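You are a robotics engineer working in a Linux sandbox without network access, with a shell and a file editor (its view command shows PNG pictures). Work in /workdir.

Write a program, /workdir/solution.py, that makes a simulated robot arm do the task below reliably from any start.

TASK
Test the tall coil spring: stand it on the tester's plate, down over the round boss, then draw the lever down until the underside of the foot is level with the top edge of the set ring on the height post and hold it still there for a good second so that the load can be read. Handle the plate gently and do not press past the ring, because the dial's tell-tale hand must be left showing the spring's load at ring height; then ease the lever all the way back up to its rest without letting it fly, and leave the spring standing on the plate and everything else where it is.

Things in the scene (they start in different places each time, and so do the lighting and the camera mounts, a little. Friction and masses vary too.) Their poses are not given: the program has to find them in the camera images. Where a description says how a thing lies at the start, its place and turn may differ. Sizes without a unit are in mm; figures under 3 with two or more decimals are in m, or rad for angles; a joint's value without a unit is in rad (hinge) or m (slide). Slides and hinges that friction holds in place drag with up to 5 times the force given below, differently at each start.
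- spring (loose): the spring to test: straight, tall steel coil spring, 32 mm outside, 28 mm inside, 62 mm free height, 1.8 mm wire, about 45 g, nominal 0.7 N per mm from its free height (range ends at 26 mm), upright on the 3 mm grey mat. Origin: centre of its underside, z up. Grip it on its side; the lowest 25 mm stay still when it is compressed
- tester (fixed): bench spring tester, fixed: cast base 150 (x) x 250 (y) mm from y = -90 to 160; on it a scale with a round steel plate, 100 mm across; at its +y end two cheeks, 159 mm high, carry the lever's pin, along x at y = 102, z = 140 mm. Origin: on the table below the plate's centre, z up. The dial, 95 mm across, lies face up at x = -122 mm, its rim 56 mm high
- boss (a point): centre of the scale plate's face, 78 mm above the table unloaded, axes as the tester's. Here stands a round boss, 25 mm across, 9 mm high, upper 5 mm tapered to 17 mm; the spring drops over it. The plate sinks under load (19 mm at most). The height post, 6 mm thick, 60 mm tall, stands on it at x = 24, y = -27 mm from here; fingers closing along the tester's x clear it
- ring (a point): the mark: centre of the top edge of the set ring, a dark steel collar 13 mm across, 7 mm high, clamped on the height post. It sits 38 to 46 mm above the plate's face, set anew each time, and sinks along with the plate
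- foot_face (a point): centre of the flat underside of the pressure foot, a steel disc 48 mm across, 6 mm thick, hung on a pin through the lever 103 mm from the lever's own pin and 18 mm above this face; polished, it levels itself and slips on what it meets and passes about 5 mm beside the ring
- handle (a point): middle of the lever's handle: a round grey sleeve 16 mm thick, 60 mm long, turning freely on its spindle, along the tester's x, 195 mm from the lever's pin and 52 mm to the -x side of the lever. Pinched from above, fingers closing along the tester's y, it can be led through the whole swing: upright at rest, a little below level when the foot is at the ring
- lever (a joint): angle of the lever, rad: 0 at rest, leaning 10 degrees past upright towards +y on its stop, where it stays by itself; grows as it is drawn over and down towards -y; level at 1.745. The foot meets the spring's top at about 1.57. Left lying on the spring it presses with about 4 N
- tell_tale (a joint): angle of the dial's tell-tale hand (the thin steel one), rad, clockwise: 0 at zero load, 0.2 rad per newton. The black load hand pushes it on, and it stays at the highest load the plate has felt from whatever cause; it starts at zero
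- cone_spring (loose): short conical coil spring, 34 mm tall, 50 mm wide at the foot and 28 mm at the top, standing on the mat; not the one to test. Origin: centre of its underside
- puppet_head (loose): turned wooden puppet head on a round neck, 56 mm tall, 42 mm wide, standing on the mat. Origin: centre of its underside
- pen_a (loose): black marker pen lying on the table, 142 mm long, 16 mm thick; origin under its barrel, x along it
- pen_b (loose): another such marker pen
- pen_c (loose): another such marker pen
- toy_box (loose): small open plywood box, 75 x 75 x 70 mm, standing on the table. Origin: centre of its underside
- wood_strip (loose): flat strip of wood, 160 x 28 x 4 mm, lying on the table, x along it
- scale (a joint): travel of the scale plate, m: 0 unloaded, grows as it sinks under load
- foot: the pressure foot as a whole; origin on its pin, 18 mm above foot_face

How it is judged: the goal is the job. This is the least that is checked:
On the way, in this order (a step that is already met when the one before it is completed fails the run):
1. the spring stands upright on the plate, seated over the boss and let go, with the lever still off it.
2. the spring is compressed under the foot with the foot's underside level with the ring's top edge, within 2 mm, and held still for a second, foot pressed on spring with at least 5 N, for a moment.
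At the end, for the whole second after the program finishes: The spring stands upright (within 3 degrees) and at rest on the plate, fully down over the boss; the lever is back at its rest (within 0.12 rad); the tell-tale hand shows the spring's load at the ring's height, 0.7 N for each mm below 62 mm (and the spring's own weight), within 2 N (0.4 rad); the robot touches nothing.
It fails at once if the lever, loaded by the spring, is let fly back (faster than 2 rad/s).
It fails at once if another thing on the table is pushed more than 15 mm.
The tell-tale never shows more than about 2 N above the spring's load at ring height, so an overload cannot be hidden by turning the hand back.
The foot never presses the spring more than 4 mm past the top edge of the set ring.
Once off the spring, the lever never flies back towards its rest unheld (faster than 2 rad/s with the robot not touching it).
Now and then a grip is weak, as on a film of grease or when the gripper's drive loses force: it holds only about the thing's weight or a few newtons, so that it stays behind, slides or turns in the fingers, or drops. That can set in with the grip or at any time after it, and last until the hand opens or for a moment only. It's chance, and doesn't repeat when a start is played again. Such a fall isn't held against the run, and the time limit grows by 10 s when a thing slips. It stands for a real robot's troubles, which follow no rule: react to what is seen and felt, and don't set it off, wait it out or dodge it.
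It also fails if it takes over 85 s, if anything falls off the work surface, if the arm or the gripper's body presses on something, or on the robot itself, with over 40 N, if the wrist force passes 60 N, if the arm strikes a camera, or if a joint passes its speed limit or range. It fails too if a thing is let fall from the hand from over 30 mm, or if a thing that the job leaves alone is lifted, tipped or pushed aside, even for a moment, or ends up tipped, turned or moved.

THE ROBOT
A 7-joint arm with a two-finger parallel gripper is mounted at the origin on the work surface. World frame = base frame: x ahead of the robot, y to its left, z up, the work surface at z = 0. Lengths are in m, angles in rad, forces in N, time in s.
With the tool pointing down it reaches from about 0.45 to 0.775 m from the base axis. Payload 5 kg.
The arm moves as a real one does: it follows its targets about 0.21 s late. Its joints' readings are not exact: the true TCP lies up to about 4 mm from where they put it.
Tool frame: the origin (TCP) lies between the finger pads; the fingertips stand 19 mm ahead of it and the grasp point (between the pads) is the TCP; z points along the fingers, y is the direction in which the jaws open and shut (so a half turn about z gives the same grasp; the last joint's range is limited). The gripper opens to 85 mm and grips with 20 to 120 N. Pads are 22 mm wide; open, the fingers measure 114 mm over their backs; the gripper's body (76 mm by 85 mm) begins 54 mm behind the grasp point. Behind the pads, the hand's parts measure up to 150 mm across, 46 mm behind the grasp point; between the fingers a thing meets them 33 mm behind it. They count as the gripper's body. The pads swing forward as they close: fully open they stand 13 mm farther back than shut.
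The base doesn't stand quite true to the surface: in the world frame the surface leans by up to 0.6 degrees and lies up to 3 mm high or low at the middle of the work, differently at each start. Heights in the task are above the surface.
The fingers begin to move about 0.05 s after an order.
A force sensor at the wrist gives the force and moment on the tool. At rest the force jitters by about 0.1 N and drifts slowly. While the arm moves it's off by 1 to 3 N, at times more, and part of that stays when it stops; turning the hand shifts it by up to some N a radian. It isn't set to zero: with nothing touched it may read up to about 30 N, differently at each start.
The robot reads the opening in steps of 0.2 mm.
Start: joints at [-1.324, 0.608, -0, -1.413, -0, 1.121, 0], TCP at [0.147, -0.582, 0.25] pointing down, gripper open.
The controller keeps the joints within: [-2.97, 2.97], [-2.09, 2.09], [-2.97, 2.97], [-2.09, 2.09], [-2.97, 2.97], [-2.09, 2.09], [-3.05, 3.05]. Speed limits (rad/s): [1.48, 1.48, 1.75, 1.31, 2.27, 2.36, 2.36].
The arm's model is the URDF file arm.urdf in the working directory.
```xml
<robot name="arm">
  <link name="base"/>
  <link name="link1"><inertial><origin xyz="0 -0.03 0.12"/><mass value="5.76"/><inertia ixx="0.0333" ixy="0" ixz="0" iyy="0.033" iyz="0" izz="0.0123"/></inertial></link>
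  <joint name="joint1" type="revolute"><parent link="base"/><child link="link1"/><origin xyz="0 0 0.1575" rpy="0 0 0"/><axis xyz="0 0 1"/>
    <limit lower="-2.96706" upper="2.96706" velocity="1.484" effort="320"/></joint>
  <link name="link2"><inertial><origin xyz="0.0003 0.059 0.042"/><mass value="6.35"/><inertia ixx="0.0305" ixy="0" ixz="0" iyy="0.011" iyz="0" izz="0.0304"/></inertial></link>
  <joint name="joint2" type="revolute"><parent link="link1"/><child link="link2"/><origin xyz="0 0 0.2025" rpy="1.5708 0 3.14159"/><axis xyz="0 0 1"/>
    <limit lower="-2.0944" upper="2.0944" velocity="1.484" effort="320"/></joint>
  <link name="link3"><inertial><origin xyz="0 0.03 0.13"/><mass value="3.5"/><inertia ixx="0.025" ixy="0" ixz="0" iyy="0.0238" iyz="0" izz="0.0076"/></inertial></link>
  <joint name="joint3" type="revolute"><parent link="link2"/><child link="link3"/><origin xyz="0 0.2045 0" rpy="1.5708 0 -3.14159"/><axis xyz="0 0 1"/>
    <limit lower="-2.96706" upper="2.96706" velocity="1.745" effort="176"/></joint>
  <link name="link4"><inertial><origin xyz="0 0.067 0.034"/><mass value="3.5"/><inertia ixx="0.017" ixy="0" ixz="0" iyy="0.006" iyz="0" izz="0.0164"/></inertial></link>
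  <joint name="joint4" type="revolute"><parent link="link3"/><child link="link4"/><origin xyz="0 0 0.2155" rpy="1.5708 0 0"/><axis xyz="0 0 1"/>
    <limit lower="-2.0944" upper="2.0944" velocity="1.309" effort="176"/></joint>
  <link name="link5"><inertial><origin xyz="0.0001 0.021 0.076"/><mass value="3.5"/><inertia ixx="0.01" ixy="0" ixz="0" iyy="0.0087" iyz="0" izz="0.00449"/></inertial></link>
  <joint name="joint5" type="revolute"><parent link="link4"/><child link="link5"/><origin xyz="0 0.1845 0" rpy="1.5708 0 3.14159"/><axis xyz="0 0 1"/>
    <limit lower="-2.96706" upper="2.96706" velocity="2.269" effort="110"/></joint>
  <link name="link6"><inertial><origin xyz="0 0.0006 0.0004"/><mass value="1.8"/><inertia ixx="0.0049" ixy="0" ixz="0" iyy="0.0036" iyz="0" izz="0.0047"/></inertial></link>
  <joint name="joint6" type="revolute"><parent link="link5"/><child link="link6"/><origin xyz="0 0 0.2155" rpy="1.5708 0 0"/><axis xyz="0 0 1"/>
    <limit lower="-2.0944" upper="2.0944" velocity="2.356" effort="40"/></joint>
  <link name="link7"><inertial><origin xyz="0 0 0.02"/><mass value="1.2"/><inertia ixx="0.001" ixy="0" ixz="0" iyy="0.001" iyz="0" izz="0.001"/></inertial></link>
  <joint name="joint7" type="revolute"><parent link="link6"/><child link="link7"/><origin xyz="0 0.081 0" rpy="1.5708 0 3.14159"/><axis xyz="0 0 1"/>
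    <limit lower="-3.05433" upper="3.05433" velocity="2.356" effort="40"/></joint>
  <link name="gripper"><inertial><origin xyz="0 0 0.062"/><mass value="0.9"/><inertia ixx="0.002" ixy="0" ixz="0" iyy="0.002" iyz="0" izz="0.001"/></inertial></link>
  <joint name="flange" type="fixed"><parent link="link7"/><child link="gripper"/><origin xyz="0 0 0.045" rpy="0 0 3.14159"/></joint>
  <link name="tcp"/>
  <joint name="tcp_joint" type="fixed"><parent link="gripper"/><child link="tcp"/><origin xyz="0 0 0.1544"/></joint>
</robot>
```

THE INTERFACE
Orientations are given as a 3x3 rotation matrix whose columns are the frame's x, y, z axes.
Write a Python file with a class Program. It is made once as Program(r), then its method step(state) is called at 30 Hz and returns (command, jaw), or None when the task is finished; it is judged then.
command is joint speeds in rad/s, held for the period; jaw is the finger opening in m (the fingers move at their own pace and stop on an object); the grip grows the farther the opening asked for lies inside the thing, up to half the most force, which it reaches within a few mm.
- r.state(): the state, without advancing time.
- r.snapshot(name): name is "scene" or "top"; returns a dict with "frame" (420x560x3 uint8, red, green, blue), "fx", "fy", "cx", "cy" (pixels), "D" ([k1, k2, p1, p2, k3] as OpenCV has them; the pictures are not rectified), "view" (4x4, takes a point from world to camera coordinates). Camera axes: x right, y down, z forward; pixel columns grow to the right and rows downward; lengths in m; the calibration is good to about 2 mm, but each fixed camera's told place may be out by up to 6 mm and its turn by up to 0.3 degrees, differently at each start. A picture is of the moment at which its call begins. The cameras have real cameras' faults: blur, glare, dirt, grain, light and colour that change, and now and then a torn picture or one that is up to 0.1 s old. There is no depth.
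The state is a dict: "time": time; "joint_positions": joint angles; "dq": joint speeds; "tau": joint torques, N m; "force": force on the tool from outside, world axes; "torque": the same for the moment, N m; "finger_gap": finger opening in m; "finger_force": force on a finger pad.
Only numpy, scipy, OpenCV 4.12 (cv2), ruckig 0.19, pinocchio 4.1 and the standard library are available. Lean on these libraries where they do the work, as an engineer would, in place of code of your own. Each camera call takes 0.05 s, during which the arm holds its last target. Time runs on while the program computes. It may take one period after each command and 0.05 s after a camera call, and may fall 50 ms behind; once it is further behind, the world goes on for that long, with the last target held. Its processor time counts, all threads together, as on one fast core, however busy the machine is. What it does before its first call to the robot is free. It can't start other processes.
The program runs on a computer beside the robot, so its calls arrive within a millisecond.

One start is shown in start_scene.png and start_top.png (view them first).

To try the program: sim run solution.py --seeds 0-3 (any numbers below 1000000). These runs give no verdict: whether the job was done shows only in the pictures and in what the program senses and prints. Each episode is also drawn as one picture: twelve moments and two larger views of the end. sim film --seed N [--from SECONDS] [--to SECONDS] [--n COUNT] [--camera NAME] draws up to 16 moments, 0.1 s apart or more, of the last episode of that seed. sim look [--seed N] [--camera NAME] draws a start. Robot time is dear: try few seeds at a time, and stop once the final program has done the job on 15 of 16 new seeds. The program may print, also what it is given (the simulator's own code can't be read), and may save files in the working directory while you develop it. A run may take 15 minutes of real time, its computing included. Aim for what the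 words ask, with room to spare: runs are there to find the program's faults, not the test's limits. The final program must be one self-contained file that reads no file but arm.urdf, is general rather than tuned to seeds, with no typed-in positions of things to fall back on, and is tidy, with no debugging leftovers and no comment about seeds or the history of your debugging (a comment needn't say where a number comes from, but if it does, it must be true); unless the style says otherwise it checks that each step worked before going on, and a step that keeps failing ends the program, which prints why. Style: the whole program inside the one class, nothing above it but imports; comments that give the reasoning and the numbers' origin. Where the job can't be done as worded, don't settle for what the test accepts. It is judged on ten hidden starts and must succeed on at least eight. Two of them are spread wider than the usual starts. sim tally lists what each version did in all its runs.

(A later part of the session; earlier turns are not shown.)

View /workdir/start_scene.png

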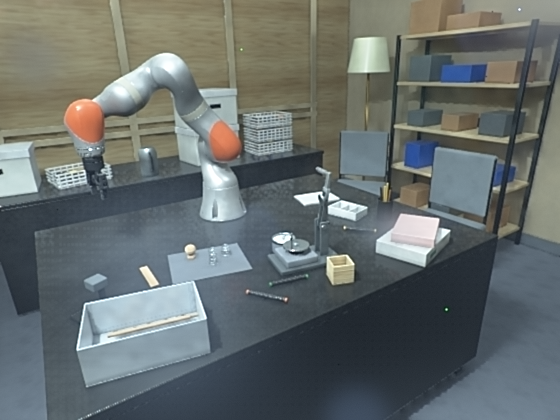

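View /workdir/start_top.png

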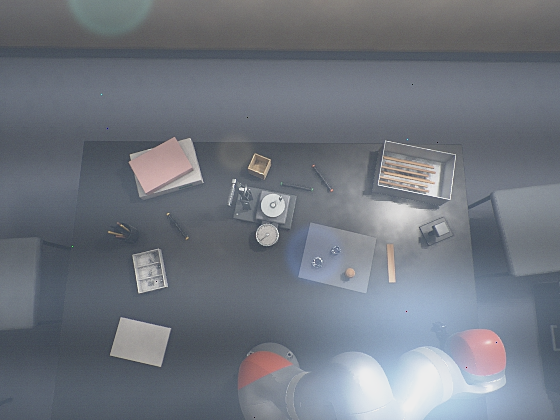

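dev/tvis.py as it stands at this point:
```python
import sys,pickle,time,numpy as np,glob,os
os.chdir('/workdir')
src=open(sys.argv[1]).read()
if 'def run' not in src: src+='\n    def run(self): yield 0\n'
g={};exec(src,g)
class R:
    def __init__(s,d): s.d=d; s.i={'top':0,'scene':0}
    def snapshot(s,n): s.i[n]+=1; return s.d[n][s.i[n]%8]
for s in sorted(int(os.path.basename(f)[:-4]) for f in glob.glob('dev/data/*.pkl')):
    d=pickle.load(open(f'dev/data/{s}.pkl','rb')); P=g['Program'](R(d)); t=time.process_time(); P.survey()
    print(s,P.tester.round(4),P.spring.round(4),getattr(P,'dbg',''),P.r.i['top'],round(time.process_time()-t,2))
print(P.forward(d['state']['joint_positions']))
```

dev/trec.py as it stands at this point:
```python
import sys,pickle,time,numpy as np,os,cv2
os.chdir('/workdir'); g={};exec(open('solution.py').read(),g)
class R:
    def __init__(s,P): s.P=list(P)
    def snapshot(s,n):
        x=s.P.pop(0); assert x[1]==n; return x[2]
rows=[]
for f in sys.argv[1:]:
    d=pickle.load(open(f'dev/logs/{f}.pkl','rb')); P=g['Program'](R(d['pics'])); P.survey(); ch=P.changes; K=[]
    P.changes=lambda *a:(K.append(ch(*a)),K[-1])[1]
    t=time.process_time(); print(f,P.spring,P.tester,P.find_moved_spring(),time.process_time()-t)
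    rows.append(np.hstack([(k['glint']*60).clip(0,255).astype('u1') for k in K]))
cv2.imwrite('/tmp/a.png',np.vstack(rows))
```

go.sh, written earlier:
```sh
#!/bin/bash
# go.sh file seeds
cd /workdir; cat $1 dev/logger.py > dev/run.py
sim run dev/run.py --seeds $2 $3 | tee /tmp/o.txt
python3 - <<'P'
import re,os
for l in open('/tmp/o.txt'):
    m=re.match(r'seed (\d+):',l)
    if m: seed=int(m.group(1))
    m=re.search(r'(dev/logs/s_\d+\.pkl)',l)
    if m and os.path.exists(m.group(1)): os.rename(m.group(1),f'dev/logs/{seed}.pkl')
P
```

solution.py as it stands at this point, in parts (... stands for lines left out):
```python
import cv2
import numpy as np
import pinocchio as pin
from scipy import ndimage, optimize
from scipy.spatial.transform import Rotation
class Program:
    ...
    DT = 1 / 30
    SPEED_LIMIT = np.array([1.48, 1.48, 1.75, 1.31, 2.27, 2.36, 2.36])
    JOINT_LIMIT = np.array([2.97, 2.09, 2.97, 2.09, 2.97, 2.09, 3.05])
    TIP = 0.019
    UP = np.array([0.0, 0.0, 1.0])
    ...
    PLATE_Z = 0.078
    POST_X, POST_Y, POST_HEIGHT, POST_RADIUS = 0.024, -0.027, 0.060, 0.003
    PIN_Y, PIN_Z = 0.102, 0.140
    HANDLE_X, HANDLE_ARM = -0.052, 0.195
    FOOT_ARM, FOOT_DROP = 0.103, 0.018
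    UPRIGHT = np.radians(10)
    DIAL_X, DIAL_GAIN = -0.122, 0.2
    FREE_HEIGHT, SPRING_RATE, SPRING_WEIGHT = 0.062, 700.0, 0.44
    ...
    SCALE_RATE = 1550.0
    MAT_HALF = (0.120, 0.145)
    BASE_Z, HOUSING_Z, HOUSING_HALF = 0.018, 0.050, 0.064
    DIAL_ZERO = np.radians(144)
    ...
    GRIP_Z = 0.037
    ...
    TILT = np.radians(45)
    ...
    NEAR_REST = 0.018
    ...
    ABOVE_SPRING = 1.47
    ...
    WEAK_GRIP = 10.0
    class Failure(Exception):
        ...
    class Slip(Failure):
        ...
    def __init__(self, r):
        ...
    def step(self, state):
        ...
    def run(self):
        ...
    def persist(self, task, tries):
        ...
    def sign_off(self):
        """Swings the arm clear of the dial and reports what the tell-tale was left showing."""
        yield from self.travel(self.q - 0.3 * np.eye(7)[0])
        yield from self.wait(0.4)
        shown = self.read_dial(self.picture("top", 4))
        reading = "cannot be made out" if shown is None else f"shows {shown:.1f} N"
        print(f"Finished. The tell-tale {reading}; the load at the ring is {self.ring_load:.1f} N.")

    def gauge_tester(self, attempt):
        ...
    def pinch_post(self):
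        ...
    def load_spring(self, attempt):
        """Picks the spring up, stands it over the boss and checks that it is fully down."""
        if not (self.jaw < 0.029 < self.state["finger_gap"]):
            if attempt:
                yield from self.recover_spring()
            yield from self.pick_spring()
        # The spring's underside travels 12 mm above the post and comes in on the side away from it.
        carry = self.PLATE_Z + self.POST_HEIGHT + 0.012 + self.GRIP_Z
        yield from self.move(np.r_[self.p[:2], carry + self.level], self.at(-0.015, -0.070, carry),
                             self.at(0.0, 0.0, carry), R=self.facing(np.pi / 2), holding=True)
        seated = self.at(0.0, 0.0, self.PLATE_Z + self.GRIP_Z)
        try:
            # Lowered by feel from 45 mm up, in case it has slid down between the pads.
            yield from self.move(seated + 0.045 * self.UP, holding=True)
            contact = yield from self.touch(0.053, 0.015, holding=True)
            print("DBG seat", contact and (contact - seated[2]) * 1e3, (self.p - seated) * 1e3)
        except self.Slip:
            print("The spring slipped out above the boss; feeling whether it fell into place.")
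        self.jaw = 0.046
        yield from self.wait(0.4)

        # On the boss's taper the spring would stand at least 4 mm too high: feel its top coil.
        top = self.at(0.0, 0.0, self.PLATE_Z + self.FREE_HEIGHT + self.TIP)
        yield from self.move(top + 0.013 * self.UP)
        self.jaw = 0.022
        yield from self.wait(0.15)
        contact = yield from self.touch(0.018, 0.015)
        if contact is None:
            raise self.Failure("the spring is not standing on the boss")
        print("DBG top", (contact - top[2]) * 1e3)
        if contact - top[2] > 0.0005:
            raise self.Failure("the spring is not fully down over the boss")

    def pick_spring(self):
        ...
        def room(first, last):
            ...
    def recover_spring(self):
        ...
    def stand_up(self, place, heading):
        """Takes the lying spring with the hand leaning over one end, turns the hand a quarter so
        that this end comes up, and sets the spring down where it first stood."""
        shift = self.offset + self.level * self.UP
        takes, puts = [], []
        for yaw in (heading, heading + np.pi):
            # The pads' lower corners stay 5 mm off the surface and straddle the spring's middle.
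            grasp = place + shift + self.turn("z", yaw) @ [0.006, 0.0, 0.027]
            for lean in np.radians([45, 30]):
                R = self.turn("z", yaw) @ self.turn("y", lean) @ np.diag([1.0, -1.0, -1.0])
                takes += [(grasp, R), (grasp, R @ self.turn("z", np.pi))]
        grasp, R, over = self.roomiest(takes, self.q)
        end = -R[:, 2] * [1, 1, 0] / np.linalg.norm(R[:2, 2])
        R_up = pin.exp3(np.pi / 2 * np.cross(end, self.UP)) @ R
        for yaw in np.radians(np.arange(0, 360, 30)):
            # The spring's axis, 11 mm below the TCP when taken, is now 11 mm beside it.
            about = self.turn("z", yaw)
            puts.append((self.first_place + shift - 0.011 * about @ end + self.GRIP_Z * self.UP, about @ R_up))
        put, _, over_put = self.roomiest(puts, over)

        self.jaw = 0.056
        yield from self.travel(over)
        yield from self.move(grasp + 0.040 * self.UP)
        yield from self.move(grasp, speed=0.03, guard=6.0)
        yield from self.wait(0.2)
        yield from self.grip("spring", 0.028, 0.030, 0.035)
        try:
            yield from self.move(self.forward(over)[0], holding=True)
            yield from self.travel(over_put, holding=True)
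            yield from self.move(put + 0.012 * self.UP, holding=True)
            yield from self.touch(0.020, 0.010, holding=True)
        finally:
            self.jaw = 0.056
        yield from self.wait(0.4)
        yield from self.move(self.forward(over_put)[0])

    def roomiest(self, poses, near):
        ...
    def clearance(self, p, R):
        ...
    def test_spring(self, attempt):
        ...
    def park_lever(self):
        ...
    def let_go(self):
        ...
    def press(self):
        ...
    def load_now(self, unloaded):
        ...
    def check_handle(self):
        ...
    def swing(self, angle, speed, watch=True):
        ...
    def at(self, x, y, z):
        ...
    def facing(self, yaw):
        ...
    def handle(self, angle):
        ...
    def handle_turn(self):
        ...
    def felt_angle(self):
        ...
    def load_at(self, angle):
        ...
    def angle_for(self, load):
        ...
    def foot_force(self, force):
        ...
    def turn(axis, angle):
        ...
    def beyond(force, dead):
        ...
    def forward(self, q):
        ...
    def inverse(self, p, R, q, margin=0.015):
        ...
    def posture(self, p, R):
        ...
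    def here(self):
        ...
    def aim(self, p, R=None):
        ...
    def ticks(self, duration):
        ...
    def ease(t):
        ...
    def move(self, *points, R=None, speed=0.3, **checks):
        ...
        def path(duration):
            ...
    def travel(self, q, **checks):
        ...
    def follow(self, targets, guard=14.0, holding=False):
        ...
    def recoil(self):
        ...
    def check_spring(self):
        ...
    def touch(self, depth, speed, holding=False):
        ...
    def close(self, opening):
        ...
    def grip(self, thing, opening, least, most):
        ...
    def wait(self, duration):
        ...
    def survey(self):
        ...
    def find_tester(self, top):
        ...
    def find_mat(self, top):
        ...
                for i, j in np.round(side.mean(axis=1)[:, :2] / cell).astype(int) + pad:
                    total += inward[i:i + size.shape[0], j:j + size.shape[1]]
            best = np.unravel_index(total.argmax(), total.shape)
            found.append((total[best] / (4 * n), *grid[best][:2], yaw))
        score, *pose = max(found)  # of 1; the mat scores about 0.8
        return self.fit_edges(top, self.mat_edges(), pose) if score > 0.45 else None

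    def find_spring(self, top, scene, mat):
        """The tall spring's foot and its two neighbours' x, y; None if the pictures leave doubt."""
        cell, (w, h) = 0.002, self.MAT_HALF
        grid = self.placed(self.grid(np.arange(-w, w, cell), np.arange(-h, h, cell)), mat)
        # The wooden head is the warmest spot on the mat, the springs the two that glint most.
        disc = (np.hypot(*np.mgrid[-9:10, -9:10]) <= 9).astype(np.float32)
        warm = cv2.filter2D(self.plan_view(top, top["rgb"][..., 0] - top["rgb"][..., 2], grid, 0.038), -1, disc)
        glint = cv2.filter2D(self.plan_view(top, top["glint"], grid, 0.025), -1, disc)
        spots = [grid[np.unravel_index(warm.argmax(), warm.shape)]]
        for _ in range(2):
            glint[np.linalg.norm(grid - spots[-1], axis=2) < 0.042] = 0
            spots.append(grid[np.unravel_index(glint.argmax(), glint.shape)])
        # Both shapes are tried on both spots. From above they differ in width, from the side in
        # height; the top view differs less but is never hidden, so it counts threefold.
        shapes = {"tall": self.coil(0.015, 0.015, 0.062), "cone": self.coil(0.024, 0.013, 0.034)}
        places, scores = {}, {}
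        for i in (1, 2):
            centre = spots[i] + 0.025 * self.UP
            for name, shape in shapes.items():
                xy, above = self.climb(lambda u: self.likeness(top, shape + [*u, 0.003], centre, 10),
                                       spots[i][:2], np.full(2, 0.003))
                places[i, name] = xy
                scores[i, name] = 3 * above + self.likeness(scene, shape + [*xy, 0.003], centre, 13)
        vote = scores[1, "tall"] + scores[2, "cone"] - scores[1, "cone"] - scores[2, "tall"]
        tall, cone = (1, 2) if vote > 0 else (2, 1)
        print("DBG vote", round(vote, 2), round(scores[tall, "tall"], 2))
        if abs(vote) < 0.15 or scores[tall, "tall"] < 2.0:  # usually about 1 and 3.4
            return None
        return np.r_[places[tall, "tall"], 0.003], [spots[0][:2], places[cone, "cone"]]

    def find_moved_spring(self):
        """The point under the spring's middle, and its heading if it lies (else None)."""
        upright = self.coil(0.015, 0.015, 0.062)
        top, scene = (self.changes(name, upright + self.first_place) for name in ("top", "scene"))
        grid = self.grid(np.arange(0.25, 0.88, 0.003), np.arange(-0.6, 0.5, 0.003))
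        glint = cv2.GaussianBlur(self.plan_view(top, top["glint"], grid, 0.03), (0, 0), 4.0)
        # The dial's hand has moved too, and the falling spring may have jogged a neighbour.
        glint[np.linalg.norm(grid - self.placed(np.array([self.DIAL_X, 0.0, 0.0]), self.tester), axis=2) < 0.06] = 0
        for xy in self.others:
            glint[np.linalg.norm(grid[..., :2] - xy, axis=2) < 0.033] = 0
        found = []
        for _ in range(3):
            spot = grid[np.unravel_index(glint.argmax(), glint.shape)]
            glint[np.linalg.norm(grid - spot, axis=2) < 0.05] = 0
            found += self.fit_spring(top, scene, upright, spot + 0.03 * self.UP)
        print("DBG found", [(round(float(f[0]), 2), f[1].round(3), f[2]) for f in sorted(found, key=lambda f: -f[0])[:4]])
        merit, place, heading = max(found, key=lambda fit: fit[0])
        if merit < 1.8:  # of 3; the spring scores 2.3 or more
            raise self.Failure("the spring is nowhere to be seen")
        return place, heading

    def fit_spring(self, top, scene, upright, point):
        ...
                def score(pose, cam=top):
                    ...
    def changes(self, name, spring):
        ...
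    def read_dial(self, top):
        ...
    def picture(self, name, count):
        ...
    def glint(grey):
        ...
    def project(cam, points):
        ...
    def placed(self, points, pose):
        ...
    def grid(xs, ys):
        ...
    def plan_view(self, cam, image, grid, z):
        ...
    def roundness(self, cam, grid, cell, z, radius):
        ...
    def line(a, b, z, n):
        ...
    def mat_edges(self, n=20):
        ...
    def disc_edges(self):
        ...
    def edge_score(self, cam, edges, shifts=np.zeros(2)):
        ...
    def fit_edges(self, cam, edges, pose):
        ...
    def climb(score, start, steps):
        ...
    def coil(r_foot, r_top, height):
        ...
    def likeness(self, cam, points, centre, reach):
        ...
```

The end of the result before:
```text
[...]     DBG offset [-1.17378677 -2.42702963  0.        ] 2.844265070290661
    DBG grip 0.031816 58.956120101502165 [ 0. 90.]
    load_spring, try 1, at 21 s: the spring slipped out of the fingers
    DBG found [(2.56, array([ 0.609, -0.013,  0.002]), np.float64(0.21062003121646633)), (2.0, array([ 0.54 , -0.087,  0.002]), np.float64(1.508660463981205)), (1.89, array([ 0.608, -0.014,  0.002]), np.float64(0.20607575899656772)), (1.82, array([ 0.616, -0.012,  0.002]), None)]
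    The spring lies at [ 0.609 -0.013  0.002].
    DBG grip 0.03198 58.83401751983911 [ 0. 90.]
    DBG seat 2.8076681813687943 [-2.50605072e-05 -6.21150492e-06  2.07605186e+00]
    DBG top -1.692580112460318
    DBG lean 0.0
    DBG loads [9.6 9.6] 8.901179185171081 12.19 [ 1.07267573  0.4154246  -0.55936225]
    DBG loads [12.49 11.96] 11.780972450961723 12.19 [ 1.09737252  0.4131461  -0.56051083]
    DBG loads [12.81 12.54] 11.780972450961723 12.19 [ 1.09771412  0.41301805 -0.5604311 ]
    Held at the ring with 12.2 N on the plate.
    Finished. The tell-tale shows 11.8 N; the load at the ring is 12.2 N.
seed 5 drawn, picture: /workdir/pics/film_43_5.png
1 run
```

```bash
cd /workdir; python3 - <<'E'
s=open('solution.py').read()
def between(a,b,new):
    global s
    i=s.index(a); j=s.index(b,i) if b else len(s)
    s=s[:i]+new+s[j:]
def rep(a,b):
    global s
    assert s.count(a)==1,(a,s.count(a)); s=s.replace(a,b)
between("    def find_spring","    def find_moved_spring",'''    def find_spring(self, top, scene, mat):
        """The tall spring's foot and its two neighbours' x, y; None if the pictures leave doubt."""
        cell, (w, h) = 0.002, self.MAT_HALF
        local = self.grid(np.arange(-w, w, cell), np.arange(-h, h, cell))
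        grid = self.placed(local, mat)
        # The wooden head is the warmest spot on the mat; the springs are among those that glint
        # most. A thing's middle is at least its own radius, 16 mm, inside the mat's edge.
        disc = (np.hypot(*np.mgrid[-9:10, -9:10]) <= 9).astype(np.float32)
        warm = cv2.filter2D(self.plan_view(top, top["rgb"][..., 0] - top["rgb"][..., 2], grid, 0.038), -1, disc)
        glint = cv2.filter2D(self.plan_view(top, top["glint"], grid, 0.025), -1, disc)
        rim = (np.abs(local[..., :2]) > [w - 0.016, h - 0.016]).any(axis=2)
        warm[rim] = glint[rim] = -np.inf
        head = spot = grid[np.unravel_index(warm.argmax(), warm.shape)]
        # Both shapes are tried on each spot. From above they differ in width, from the side in
        # height; the top view differs less but is never hidden, so it counts threefold.
        shapes = self.coil(0.015, 0.015, 0.062), self.coil(0.024, 0.013, 0.034)
        places, scores = np.zeros((4, 2, 2)), np.zeros((4, 2))
        for i in range(4):
            glint[np.linalg.norm(grid - spot, axis=2) < 0.042] = 0
            spot = grid[np.unravel_index(glint.argmax(), glint.shape)]
            centre = spot + 0.025 * self.UP
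            for k, shape in enumerate(shapes):
                places[i, k], above = self.climb(lambda u: self.likeness(top, shape + [*u, 0.003], centre, 10),
                                                 spot[:2], np.full(2, 0.003))
                scores[i, k] = 3 * above + self.likeness(scene, shape + [*places[i, k], 0.003], centre, 13)
        # Each way of naming one spot the tall spring and another the cone; the best must stand out.
        apart = np.linalg.norm(places[:, None, 0] - places[None, :, 1], axis=2) > 0.04
        pairs = (scores[:, None, 0] + scores[None, :, 1]) * apart
        tall, cone = np.unravel_index(pairs.argmax(), pairs.shape)
        elsewhere = np.linalg.norm(places[:, 0] - places[tall, 0], axis=1) > 0.02
        lead = pairs[tall, cone] - pairs[elsewhere].max()
        print("DBG vote", round(lead, 2), scores.max(axis=1).round(1))
        if lead < 0.15 or scores[tall, 0] < 2.4:  # usually about 1 and 3.4
            return None
        return np.r_[places[tall, 0], 0.003], [head[:2], places[cone, 1]]

''')
rep('''        print("DBG found", [''','''        found = [fit for fit in found if np.linalg.norm(self.others - fit[1][:2], axis=1).min() > 0.033]
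        print("DBG found", [''')
rep("merit, place, heading = max(found, key=lambda fit: fit[0])","merit, place, heading = max(found, key=lambda fit: fit[0], default=(0.0, None, None))")
between("        try:\n            yield from self.move(self.forward(over)[0]","        yield from self.wait(0.4)\n        yield from self.move(self.forward(over_put)",'''        yield from self.move(self.forward(over)[0], holding=True)
        yield from self.travel(over_put, holding=True)
        yield from self.move(put + 0.012 * self.UP, holding=True)
        yield from self.touch(0.020, 0.010, holding=True)
        self.jaw = 0.056
''')
rep('''        if not (self.jaw < 0.029 < self.state["finger_gap"]):
''','''        held_upright = self.jaw < 0.029 < self.state["finger_gap"] and self.R[2, 2] < -0.99
        if not held_upright:
''')
open('solution.py','w').write(s)
E
export OMP_NUM_THREADS=1 OPENBLAS_NUM_THREADS=1; python3 dev/tvis.py solution.py | paste - - | head -24;  python3 dev/trec.py drop4 drop5 drop6 | grep found
cat > dev/inj2.py <<'E'

_B0 = Program
class Program(_B0):
    """dev only: slackens the handle grip at given lever angles until the program opens the hand"""
    _ev=list(EV); _on=False
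    def step(s,st):
        out=super().step(st)
        if out is None: return None
        if abs(s.jaw-0.0145)>1e-6: s._on=False
        elif s._ev and not s._on and s.tested==s._ev[0][0] and (s.angle<s._ev[0][1] if s.tested else s.angle>s._ev[0][1]):
            s._on=True; s._ev.pop(0)
        return (out[0],0.021) if s._on else out
E
(cat solution.py; echo "EV=[(False,1.74),(True,1.1)]"; cat dev/inj2.py) > dev/e3.py; dev/go.sh dev/e3.py 10 | grep -v "DBG dial\|dev/logs"; python3 dev/plot.py 10 28 99 >/dev/null
```

View /tmp/p.png

```text
DBG vote 0.66 [3.1 3.3 3.5 2.3]	0 [ 0.6698 -0.0156 -0.245 ] [ 0.4566 -0.1866  0.003 ]  6 0.28
DBG vote 0.87 [3.5 3.5 3.5 2.8]	1 [ 0.5417  0.0233 -0.1727] [ 0.5042 -0.2573  0.003 ]  6 0.41
DBG vote 0.76 [3.2 3.3 3.2 3.4]	2 [ 0.6053  0.0815 -0.2134] [ 0.399  -0.4242  0.003 ]  6 0.44
DBG vote 0.79 [3.5 3.4 3.4 2.7]	3 [ 0.5732  0.0457 -0.2043] [ 0.5266 -0.2768  0.003 ]  6 0.43
DBG vote 0.74 [3.5 3.6 3.6 3.1]	4 [ 0.668   0.0504 -0.213 ] [ 0.4689 -0.1569  0.003 ]  6 0.27
DBG vote 0.44 [3.3 3.3 3.4 2.9]	5 [ 0.5752  0.1446 -0.1402] [ 0.55   -0.1902  0.003 ]  6 0.25
DBG vote 0.9 [3.4 3.3 3.3 3.5]	6 [ 0.554   0.0716 -0.0538] [ 0.538  -0.1781  0.003 ]  6 0.26
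DBG vote 1.27 [3.5 3.3 3.3 2.1]	7 [ 0.5409  0.1545 -0.1363] [ 0.5952 -0.2905  0.003 ]  6 0.26
DBG vote 0.79 [3.  3.5 3.2 1.3]	8 [ 0.6183  0.0645 -0.1472] [ 0.5647 -0.2661  0.003 ]  6 0.25
DBG vote 1.17 [3.3 3.3 2.3 1.8]	9 [ 0.5152  0.1812 -0.1583] [ 0.5393 -0.216   0.003 ]  6 0.27
DBG vote 0.83 [3.4 3.3 3.3 2.6]	10 [ 0.5339  0.1498 -0.179 ] [ 0.4286 -0.2755  0.003 ]  6 0.27
DBG vote 0.43 [3.4 3.6 3.1 3.4]	11 [ 0.6078  0.1391 -0.1675] [ 0.6798 -0.2077  0.003 ]  6 0.26
DBG vote 0.93 [3.6 3.3 2.5 2.8]	12 [ 0.5634  0.0032 -0.2178] [ 0.5001 -0.3179  0.003 ]  6 0.39
DBG vote 0.89 [3.3 3.4 2.4 3.3]	13 [0.5539 0.1059 0.1144] [ 0.571  -0.2161  0.003 ]  6 0.41
DBG vote 0.92 [3.6 3.4 2.6 1.4]	14 [0.6533 0.171  0.1768] [ 0.5976 -0.2036  0.003 ]  6 0.43
DBG vote 0.89 [3.4 3.5 2.7 1.8]	15 [ 0.5381  0.2153 -0.2297] [ 0.548 -0.344  0.003]  6 0.44
DBG vote 0.85 [3.4 3.4 1.3 2.6]	16 [ 0.5408  0.073  -0.0208] [ 0.4752 -0.4063  0.003 ]  6 0.45
DBG vote 0.58 [3.4 3.4 3.6 2.8]	17 [ 0.5795  0.1699 -0.065 ] [ 0.4882 -0.1273  0.003 ]  6 0.45
DBG vote 1.03 [3.3 3.5 3.5 1.4]	18 [ 0.6184  0.0855 -0.2027] [ 0.3525 -0.4291  0.003 ]  6 0.44
DBG vote 0.89 [3.6 3.4 2.9 3.4]	19 [0.6199 0.1267 0.1935] [ 0.5859 -0.2059  0.003 ]  6 0.47
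DBG vote 0.95 [3.5 3.5 3.3 3.5]	20 [0.6505 0.0244 0.0145] [ 0.4445 -0.3234  0.003 ]  6 0.43
DBG vote 0.61 [3.4 3.5 3.3 2.9]	21 [ 0.6145  0.0765 -0.2104] [ 0.5379 -0.2652  0.003 ]  6 0.42
DBG vote 0.53 [3.6 3.5 2.8 3.1]	22 [0.6035 0.1915 0.0763] [ 0.5185 -0.1871  0.003 ]  6 0.37
DBG vote 0.46 [3.4 3.5 3.4 2.5]	23 [ 0.5393  0.0858 -0.2038] [ 0.4433 -0.2278  0.003 ]  6 0.28
DBG found [(2.65, array([ 0.471, -0.151,  0.002]), None), (2.65, array([ 0.472, -0.151,  0.002]), None), (2.2, array([ 0.489, -0.155,  0.002]), np.float64(2.9575617918354062)), (2.1, array([ 0.47 , -0.152,  0.002]), np.float64(2.9289434556729796))]
DBG found [(2.63, array([ 0.608, -0.017,  0.002]), np.float64(0.4008443969926804)), (1.9, array([ 0.613, -0.015,  0.002]), None), (1.53, array([ 0.609, -0.017,  0.002]), np.float64(0.40908940308028685)), (1.17, array([ 0.601, -0.018,  0.002]), None)]
DBG found [(2.3, array([0.545, 0.038, 0.078]), None), (1.93, array([0.557, 0.037, 0.078]), np.float64(-0.312484625828599)), (0.92, array([ 0.766, -0.432,  0.002]), np.float64(0.14258185896583112)), (0.83, array([ 0.753, -0.43 ,  0.002]), None)]
seed 10: ran (70.1 s, 0.2 s of it while the program computed)
  peaks (forces smoothed over 0.04 s; joint_speed as a share of its limit): {'wrist_N': 17.1, 'joint_speed': 0.79}
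  printed:
    DBG vote 0.94 [3.4 3.3 3.3 2.3]
    The ring is 43.5 mm above the plate: 13.4 N to be shown.
    DBG offset [-0.50500493 -3.97947018  0.        ] 4.8450232189577305
    DBG grip 0.031652 58.83562433416955 [ 0. 90.]
    DBG seat 0.8146573482239738 [-2.66642316e-05 -7.29363700e-06  8.70184104e-02]
    DBG top -1.6920258516331943
    DBG lean 0.0
    test_spring, try 1, at 40 s: the grip on the handle gave way
    DBG lean 0.0
    DBG loads [10.76 10.44] 10.341075818066402 13.36 [-0.15409235 -0.2597353   0.28299732]
    DBG loads [13.69 12.89] 13.220869083857044 13.36 [-0.14684994 -0.27638345  0.29809223]
    Held at the ring with 13.2 N on the plate.
    test_spring, try 2, at 58 s: the grip on the handle gave way
    DBG lean 0.0
    Finished. The tell-tale shows 13.2 N; the load at the ring is 13.4 N.
seed 10 drawn, picture: /workdir/pics/film_44_10.png
1 run
```

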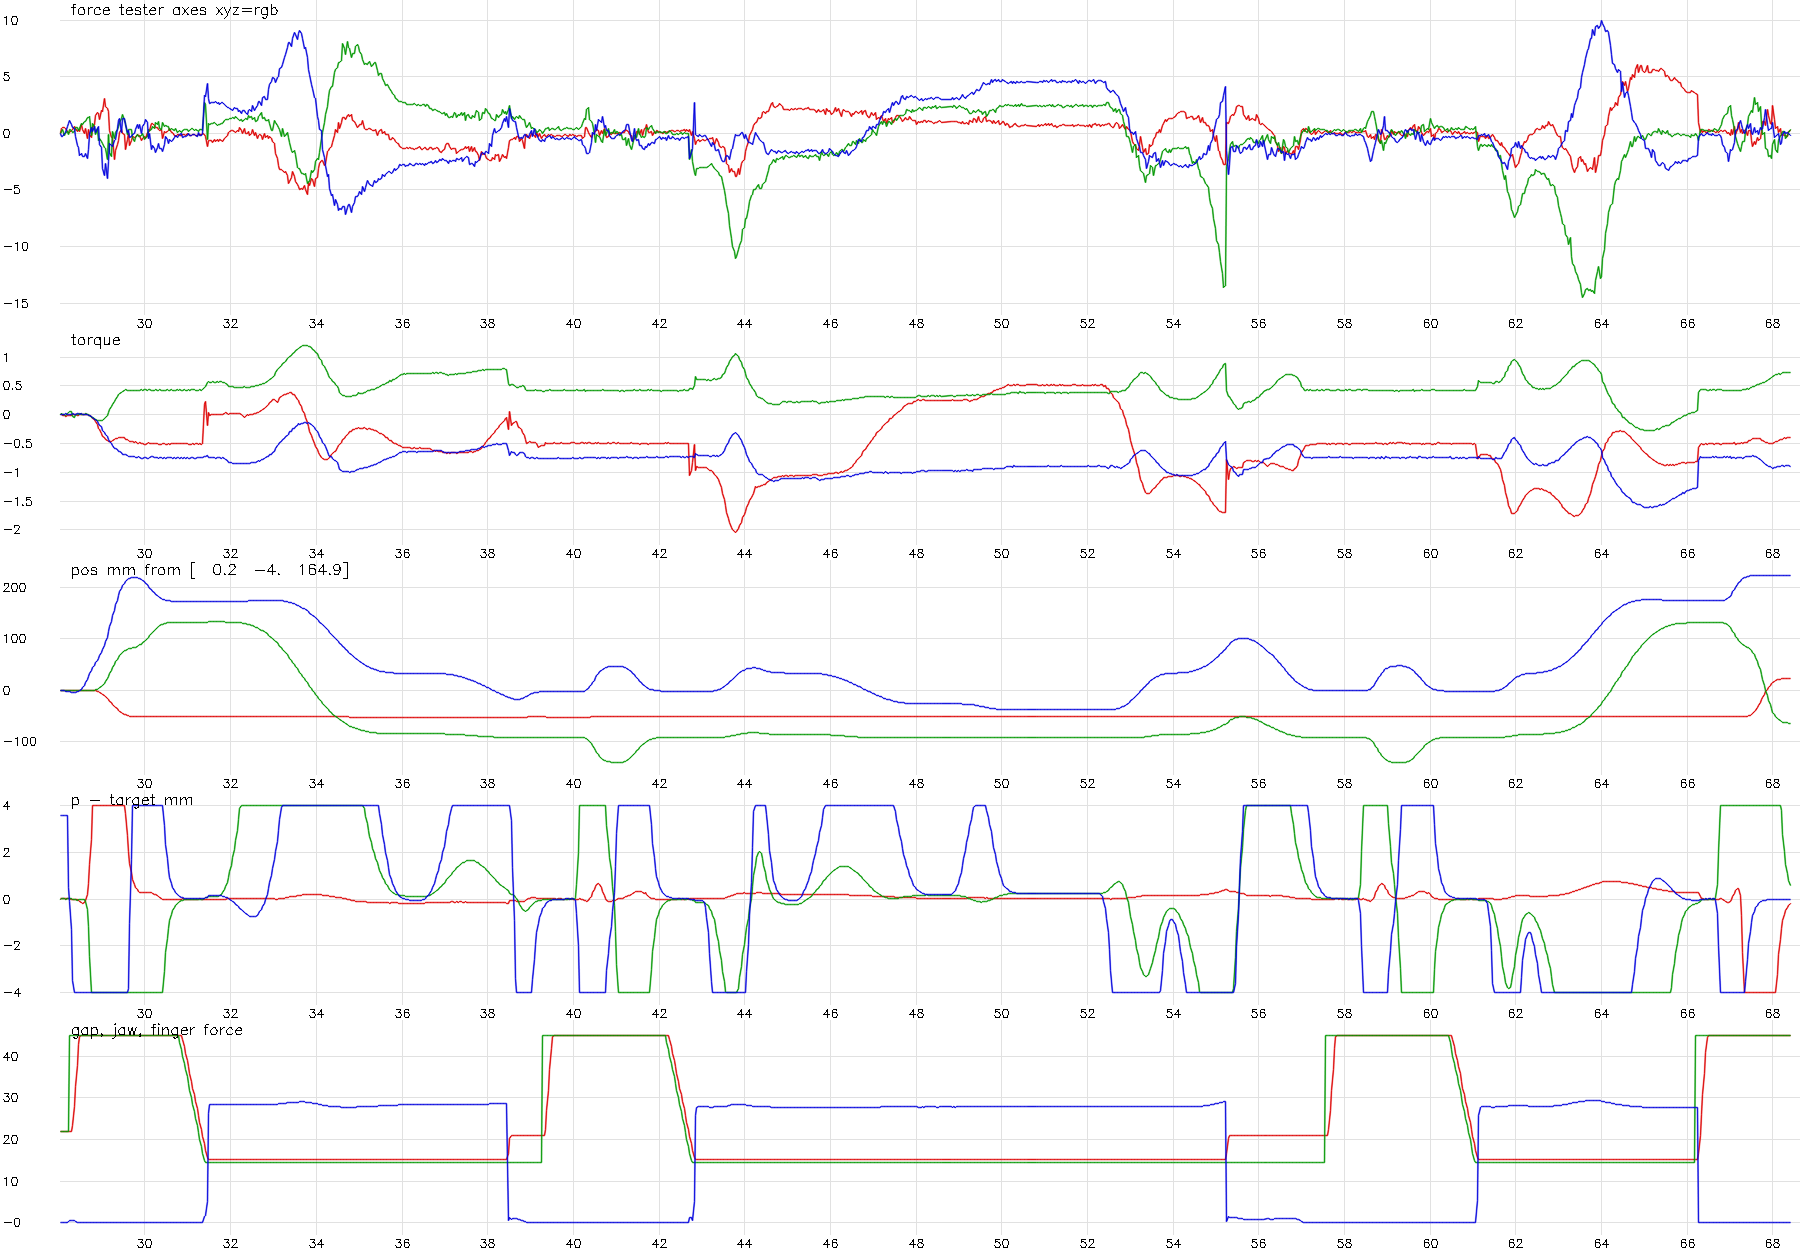

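```bash
cd /workdir; python3 - <<'E'
s=open('solution.py').read()
def between(a,b,new):
    global s
    i=s.index(a); j=s.index(b,i) if b else len(s)
    s=s[:i]+new+s[j:]
s=s.replace("""the springs are among those that glint
        # most. A thing's""","""the springs are the two that glint
        # most. A thing's""")
between("        # Both shapes are tried on each spot.","    def find_moved_spring",'''        # Both shapes are tried on both spots. From above they differ in width, from the side in
        # height; the top view differs less but is never hidden, so it counts threefold.
        shapes = self.coil(0.015, 0.015, 0.062), self.coil(0.024, 0.013, 0.034)
        places, scores = np.zeros((2, 2, 2)), np.zeros((2, 2))
        g0 = np.median(glint[~rim]); pk = []  # DBG
        for i in range(2):
            glint[np.linalg.norm(grid - spot, axis=2) < 0.050] = 0
            pk.append(glint.max())  # DBG
            spot = grid[np.unravel_index(glint.argmax(), glint.shape)]
            centre = spot + 0.025 * self.UP
            for k, shape in enumerate(shapes):
                places[i, k], above = self.climb(lambda u: self.likeness(top, shape + [*u, 0.003], centre, 10),
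                                                 spot[:2], np.full(2, 0.003))
                scores[i, k] = 3 * above + self.likeness(scene, shape + [*places[i, k], 0.003], centre, 13)
        vote = scores[0, 0] + scores[1, 1] - scores[0, 1] - scores[1, 0]
        tall, cone = (0, 1) if vote > 0 else (1, 0)
        pk.append(glint[np.linalg.norm(grid - spot, axis=2) > 0.05].max())  # DBG
        print("DBG vote", round(vote, 2), scores.max(axis=1).round(1), (np.array(pk) - g0).round() / 253)
        if abs(vote) < 0.15 or scores[tall, 0] < 2.4:  # usually about 1 and 3.4
            return None
        return np.r_[places[tall, 0], 0.003], [head[:2], places[cone, 1]]

''')
open('solution.py','w').write(s)
E
export OMP_NUM_THREADS=1 OPENBLAS_NUM_THREADS=1; python3 dev/tvis.py solution.py | paste - - | head -24
```

```text
DBG vote 0.67 [3.1 3.3] [3.3517787 3.339921  1.3438735]	0 [ 0.6698 -0.0156 -0.245 ] [ 0.4566 -0.1866  0.003 ]  6 0.33
DBG vote 1.33 [3.5 3.5] [3.1818182 2.7312253 0.9209486]	1 [ 0.5417  0.0233 -0.1727] [ 0.5042 -0.2573  0.003 ]  6 0.33
DBG vote 1.1 [3.2 3.3] [2.632411  2.450593  0.5335968]	2 [ 0.6053  0.0815 -0.2134] [ 0.3988 -0.4263  0.003 ]  6 0.35
DBG vote 1.07 [3.5 3.4] [2.936759  2.7312253 0.7233202]	3 [ 0.5732  0.0457 -0.2043] [ 0.5266 -0.2768  0.003 ]  6 0.34
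DBG vote 0.94 [3.5 3.6] [3.2806325 3.2134387 0.5652174]	4 [ 0.668   0.0504 -0.213 ] [ 0.4689 -0.1569  0.003 ]  6 0.33
DBG vote 0.83 [3.3 3.3] [3.1976285 3.118577  0.8656126]	5 [ 0.5752  0.1446 -0.1402] [ 0.55   -0.1902  0.003 ]  6 0.35
DBG vote 1.05 [3.4 3.3] [2.798419   2.395257   0.35968378]	6 [ 0.554   0.0716 -0.0538] [ 0.538  -0.1781  0.003 ]  6 0.34
DBG vote 1.51 [3.5 3.3] [3.7905138  2.9802372  0.99604744]	7 [ 0.5409  0.1545 -0.1363] [ 0.5952 -0.2905  0.003 ]  6 0.36
DBG vote -0.99 [3.  3.5] [3.3280632  3.2964427  0.91699606]	8 [ 0.6183  0.0645 -0.1472] [ 0.5647 -0.2661  0.003 ]  6 0.35
DBG vote 1.17 [3.3 3.3] [2.8577075 2.1264822 0.6205534]	9 [ 0.5152  0.1812 -0.1583] [ 0.5393 -0.216   0.003 ]  6 0.37
DBG vote 1.2 [3.4 3.3] [3.063241   3.0079052  0.88142294]	10 [ 0.5339  0.1498 -0.179 ] [ 0.4286 -0.2755  0.003 ]  6 0.35
DBG vote -1.08 [3.4 3.6] [2.7470355  2.660079   0.62450594]	11 [ 0.6078  0.1391 -0.1675] [ 0.6798 -0.2077  0.003 ]  6 0.32
DBG vote 1.12 [3.6 3.3] [3.4150198 3.2371542 1.3873518]	12 [ 0.5634  0.0032 -0.2178] [ 0.5001 -0.3179  0.003 ]  6 0.33
DBG vote -0.85 [3.3 3.4] [2.2885375  2.2252965  0.42687747]	13 [0.5539 0.1059 0.1144] [ 0.571  -0.2161  0.003 ]  6 0.3
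DBG vote 0.92 [3.6 3.4] [3.2806325 2.7826087 0.7905138]	14 [0.6533 0.171  0.1768] [ 0.5976 -0.2036  0.003 ]  6 0.36
DBG vote 1.12 [3.4 3.5] [3.0118577 2.7470355 0.9367589]	15 [ 0.5381  0.2153 -0.2297] [ 0.548 -0.344  0.003]  6 0.33
DBG vote 0.85 [3.4 3.4] [2.826087   2.8181818  0.58498025]	16 [ 0.5408  0.073  -0.0208] [ 0.4752 -0.4063  0.003 ]  6 0.3
DBG vote 0.93 [3.4 3.4] [3.450593  2.6284585 0.9051383]	17 [ 0.5795  0.1699 -0.065 ] [ 0.4882 -0.1273  0.003 ]  6 0.39
DBG vote 1.01 [3.3 3.5] [3.1146245  3.0592885  0.97628456]	18 [ 0.6184  0.0855 -0.2027] [ 0.3525 -0.4291  0.003 ]  6 0.34
DBG vote 1.01 [3.6 3.4] [3.4703557  3.0197628  0.91699606]	19 [0.6199 0.1267 0.1935] [ 0.5859 -0.2059  0.003 ]  6 0.35
DBG vote 1.0 [3.5 3.5] [3.256917  3.090909  0.5810277]	20 [0.6505 0.0244 0.0145] [ 0.4445 -0.3234  0.003 ]  6 0.36
DBG vote -0.97 [3.4 3.5] [3.1620553  3.0750988  0.76679844]	21 [ 0.6145  0.0765 -0.2104] [ 0.5379 -0.2652  0.003 ]  6 0.38
DBG vote 0.86 [3.6 3.5] [3.256917   2.5296443  0.94466406]	22 [0.6035 0.1915 0.0763] [ 0.5185 -0.1871  0.003 ]  6 0.38
DBG vote -0.73 [3.4 3.5] [3.5256917 3.3715415 0.9130435]	23 [ 0.5393  0.0858 -0.2038] [ 0.4433 -0.2278  0.003 ]  6 0.41
```

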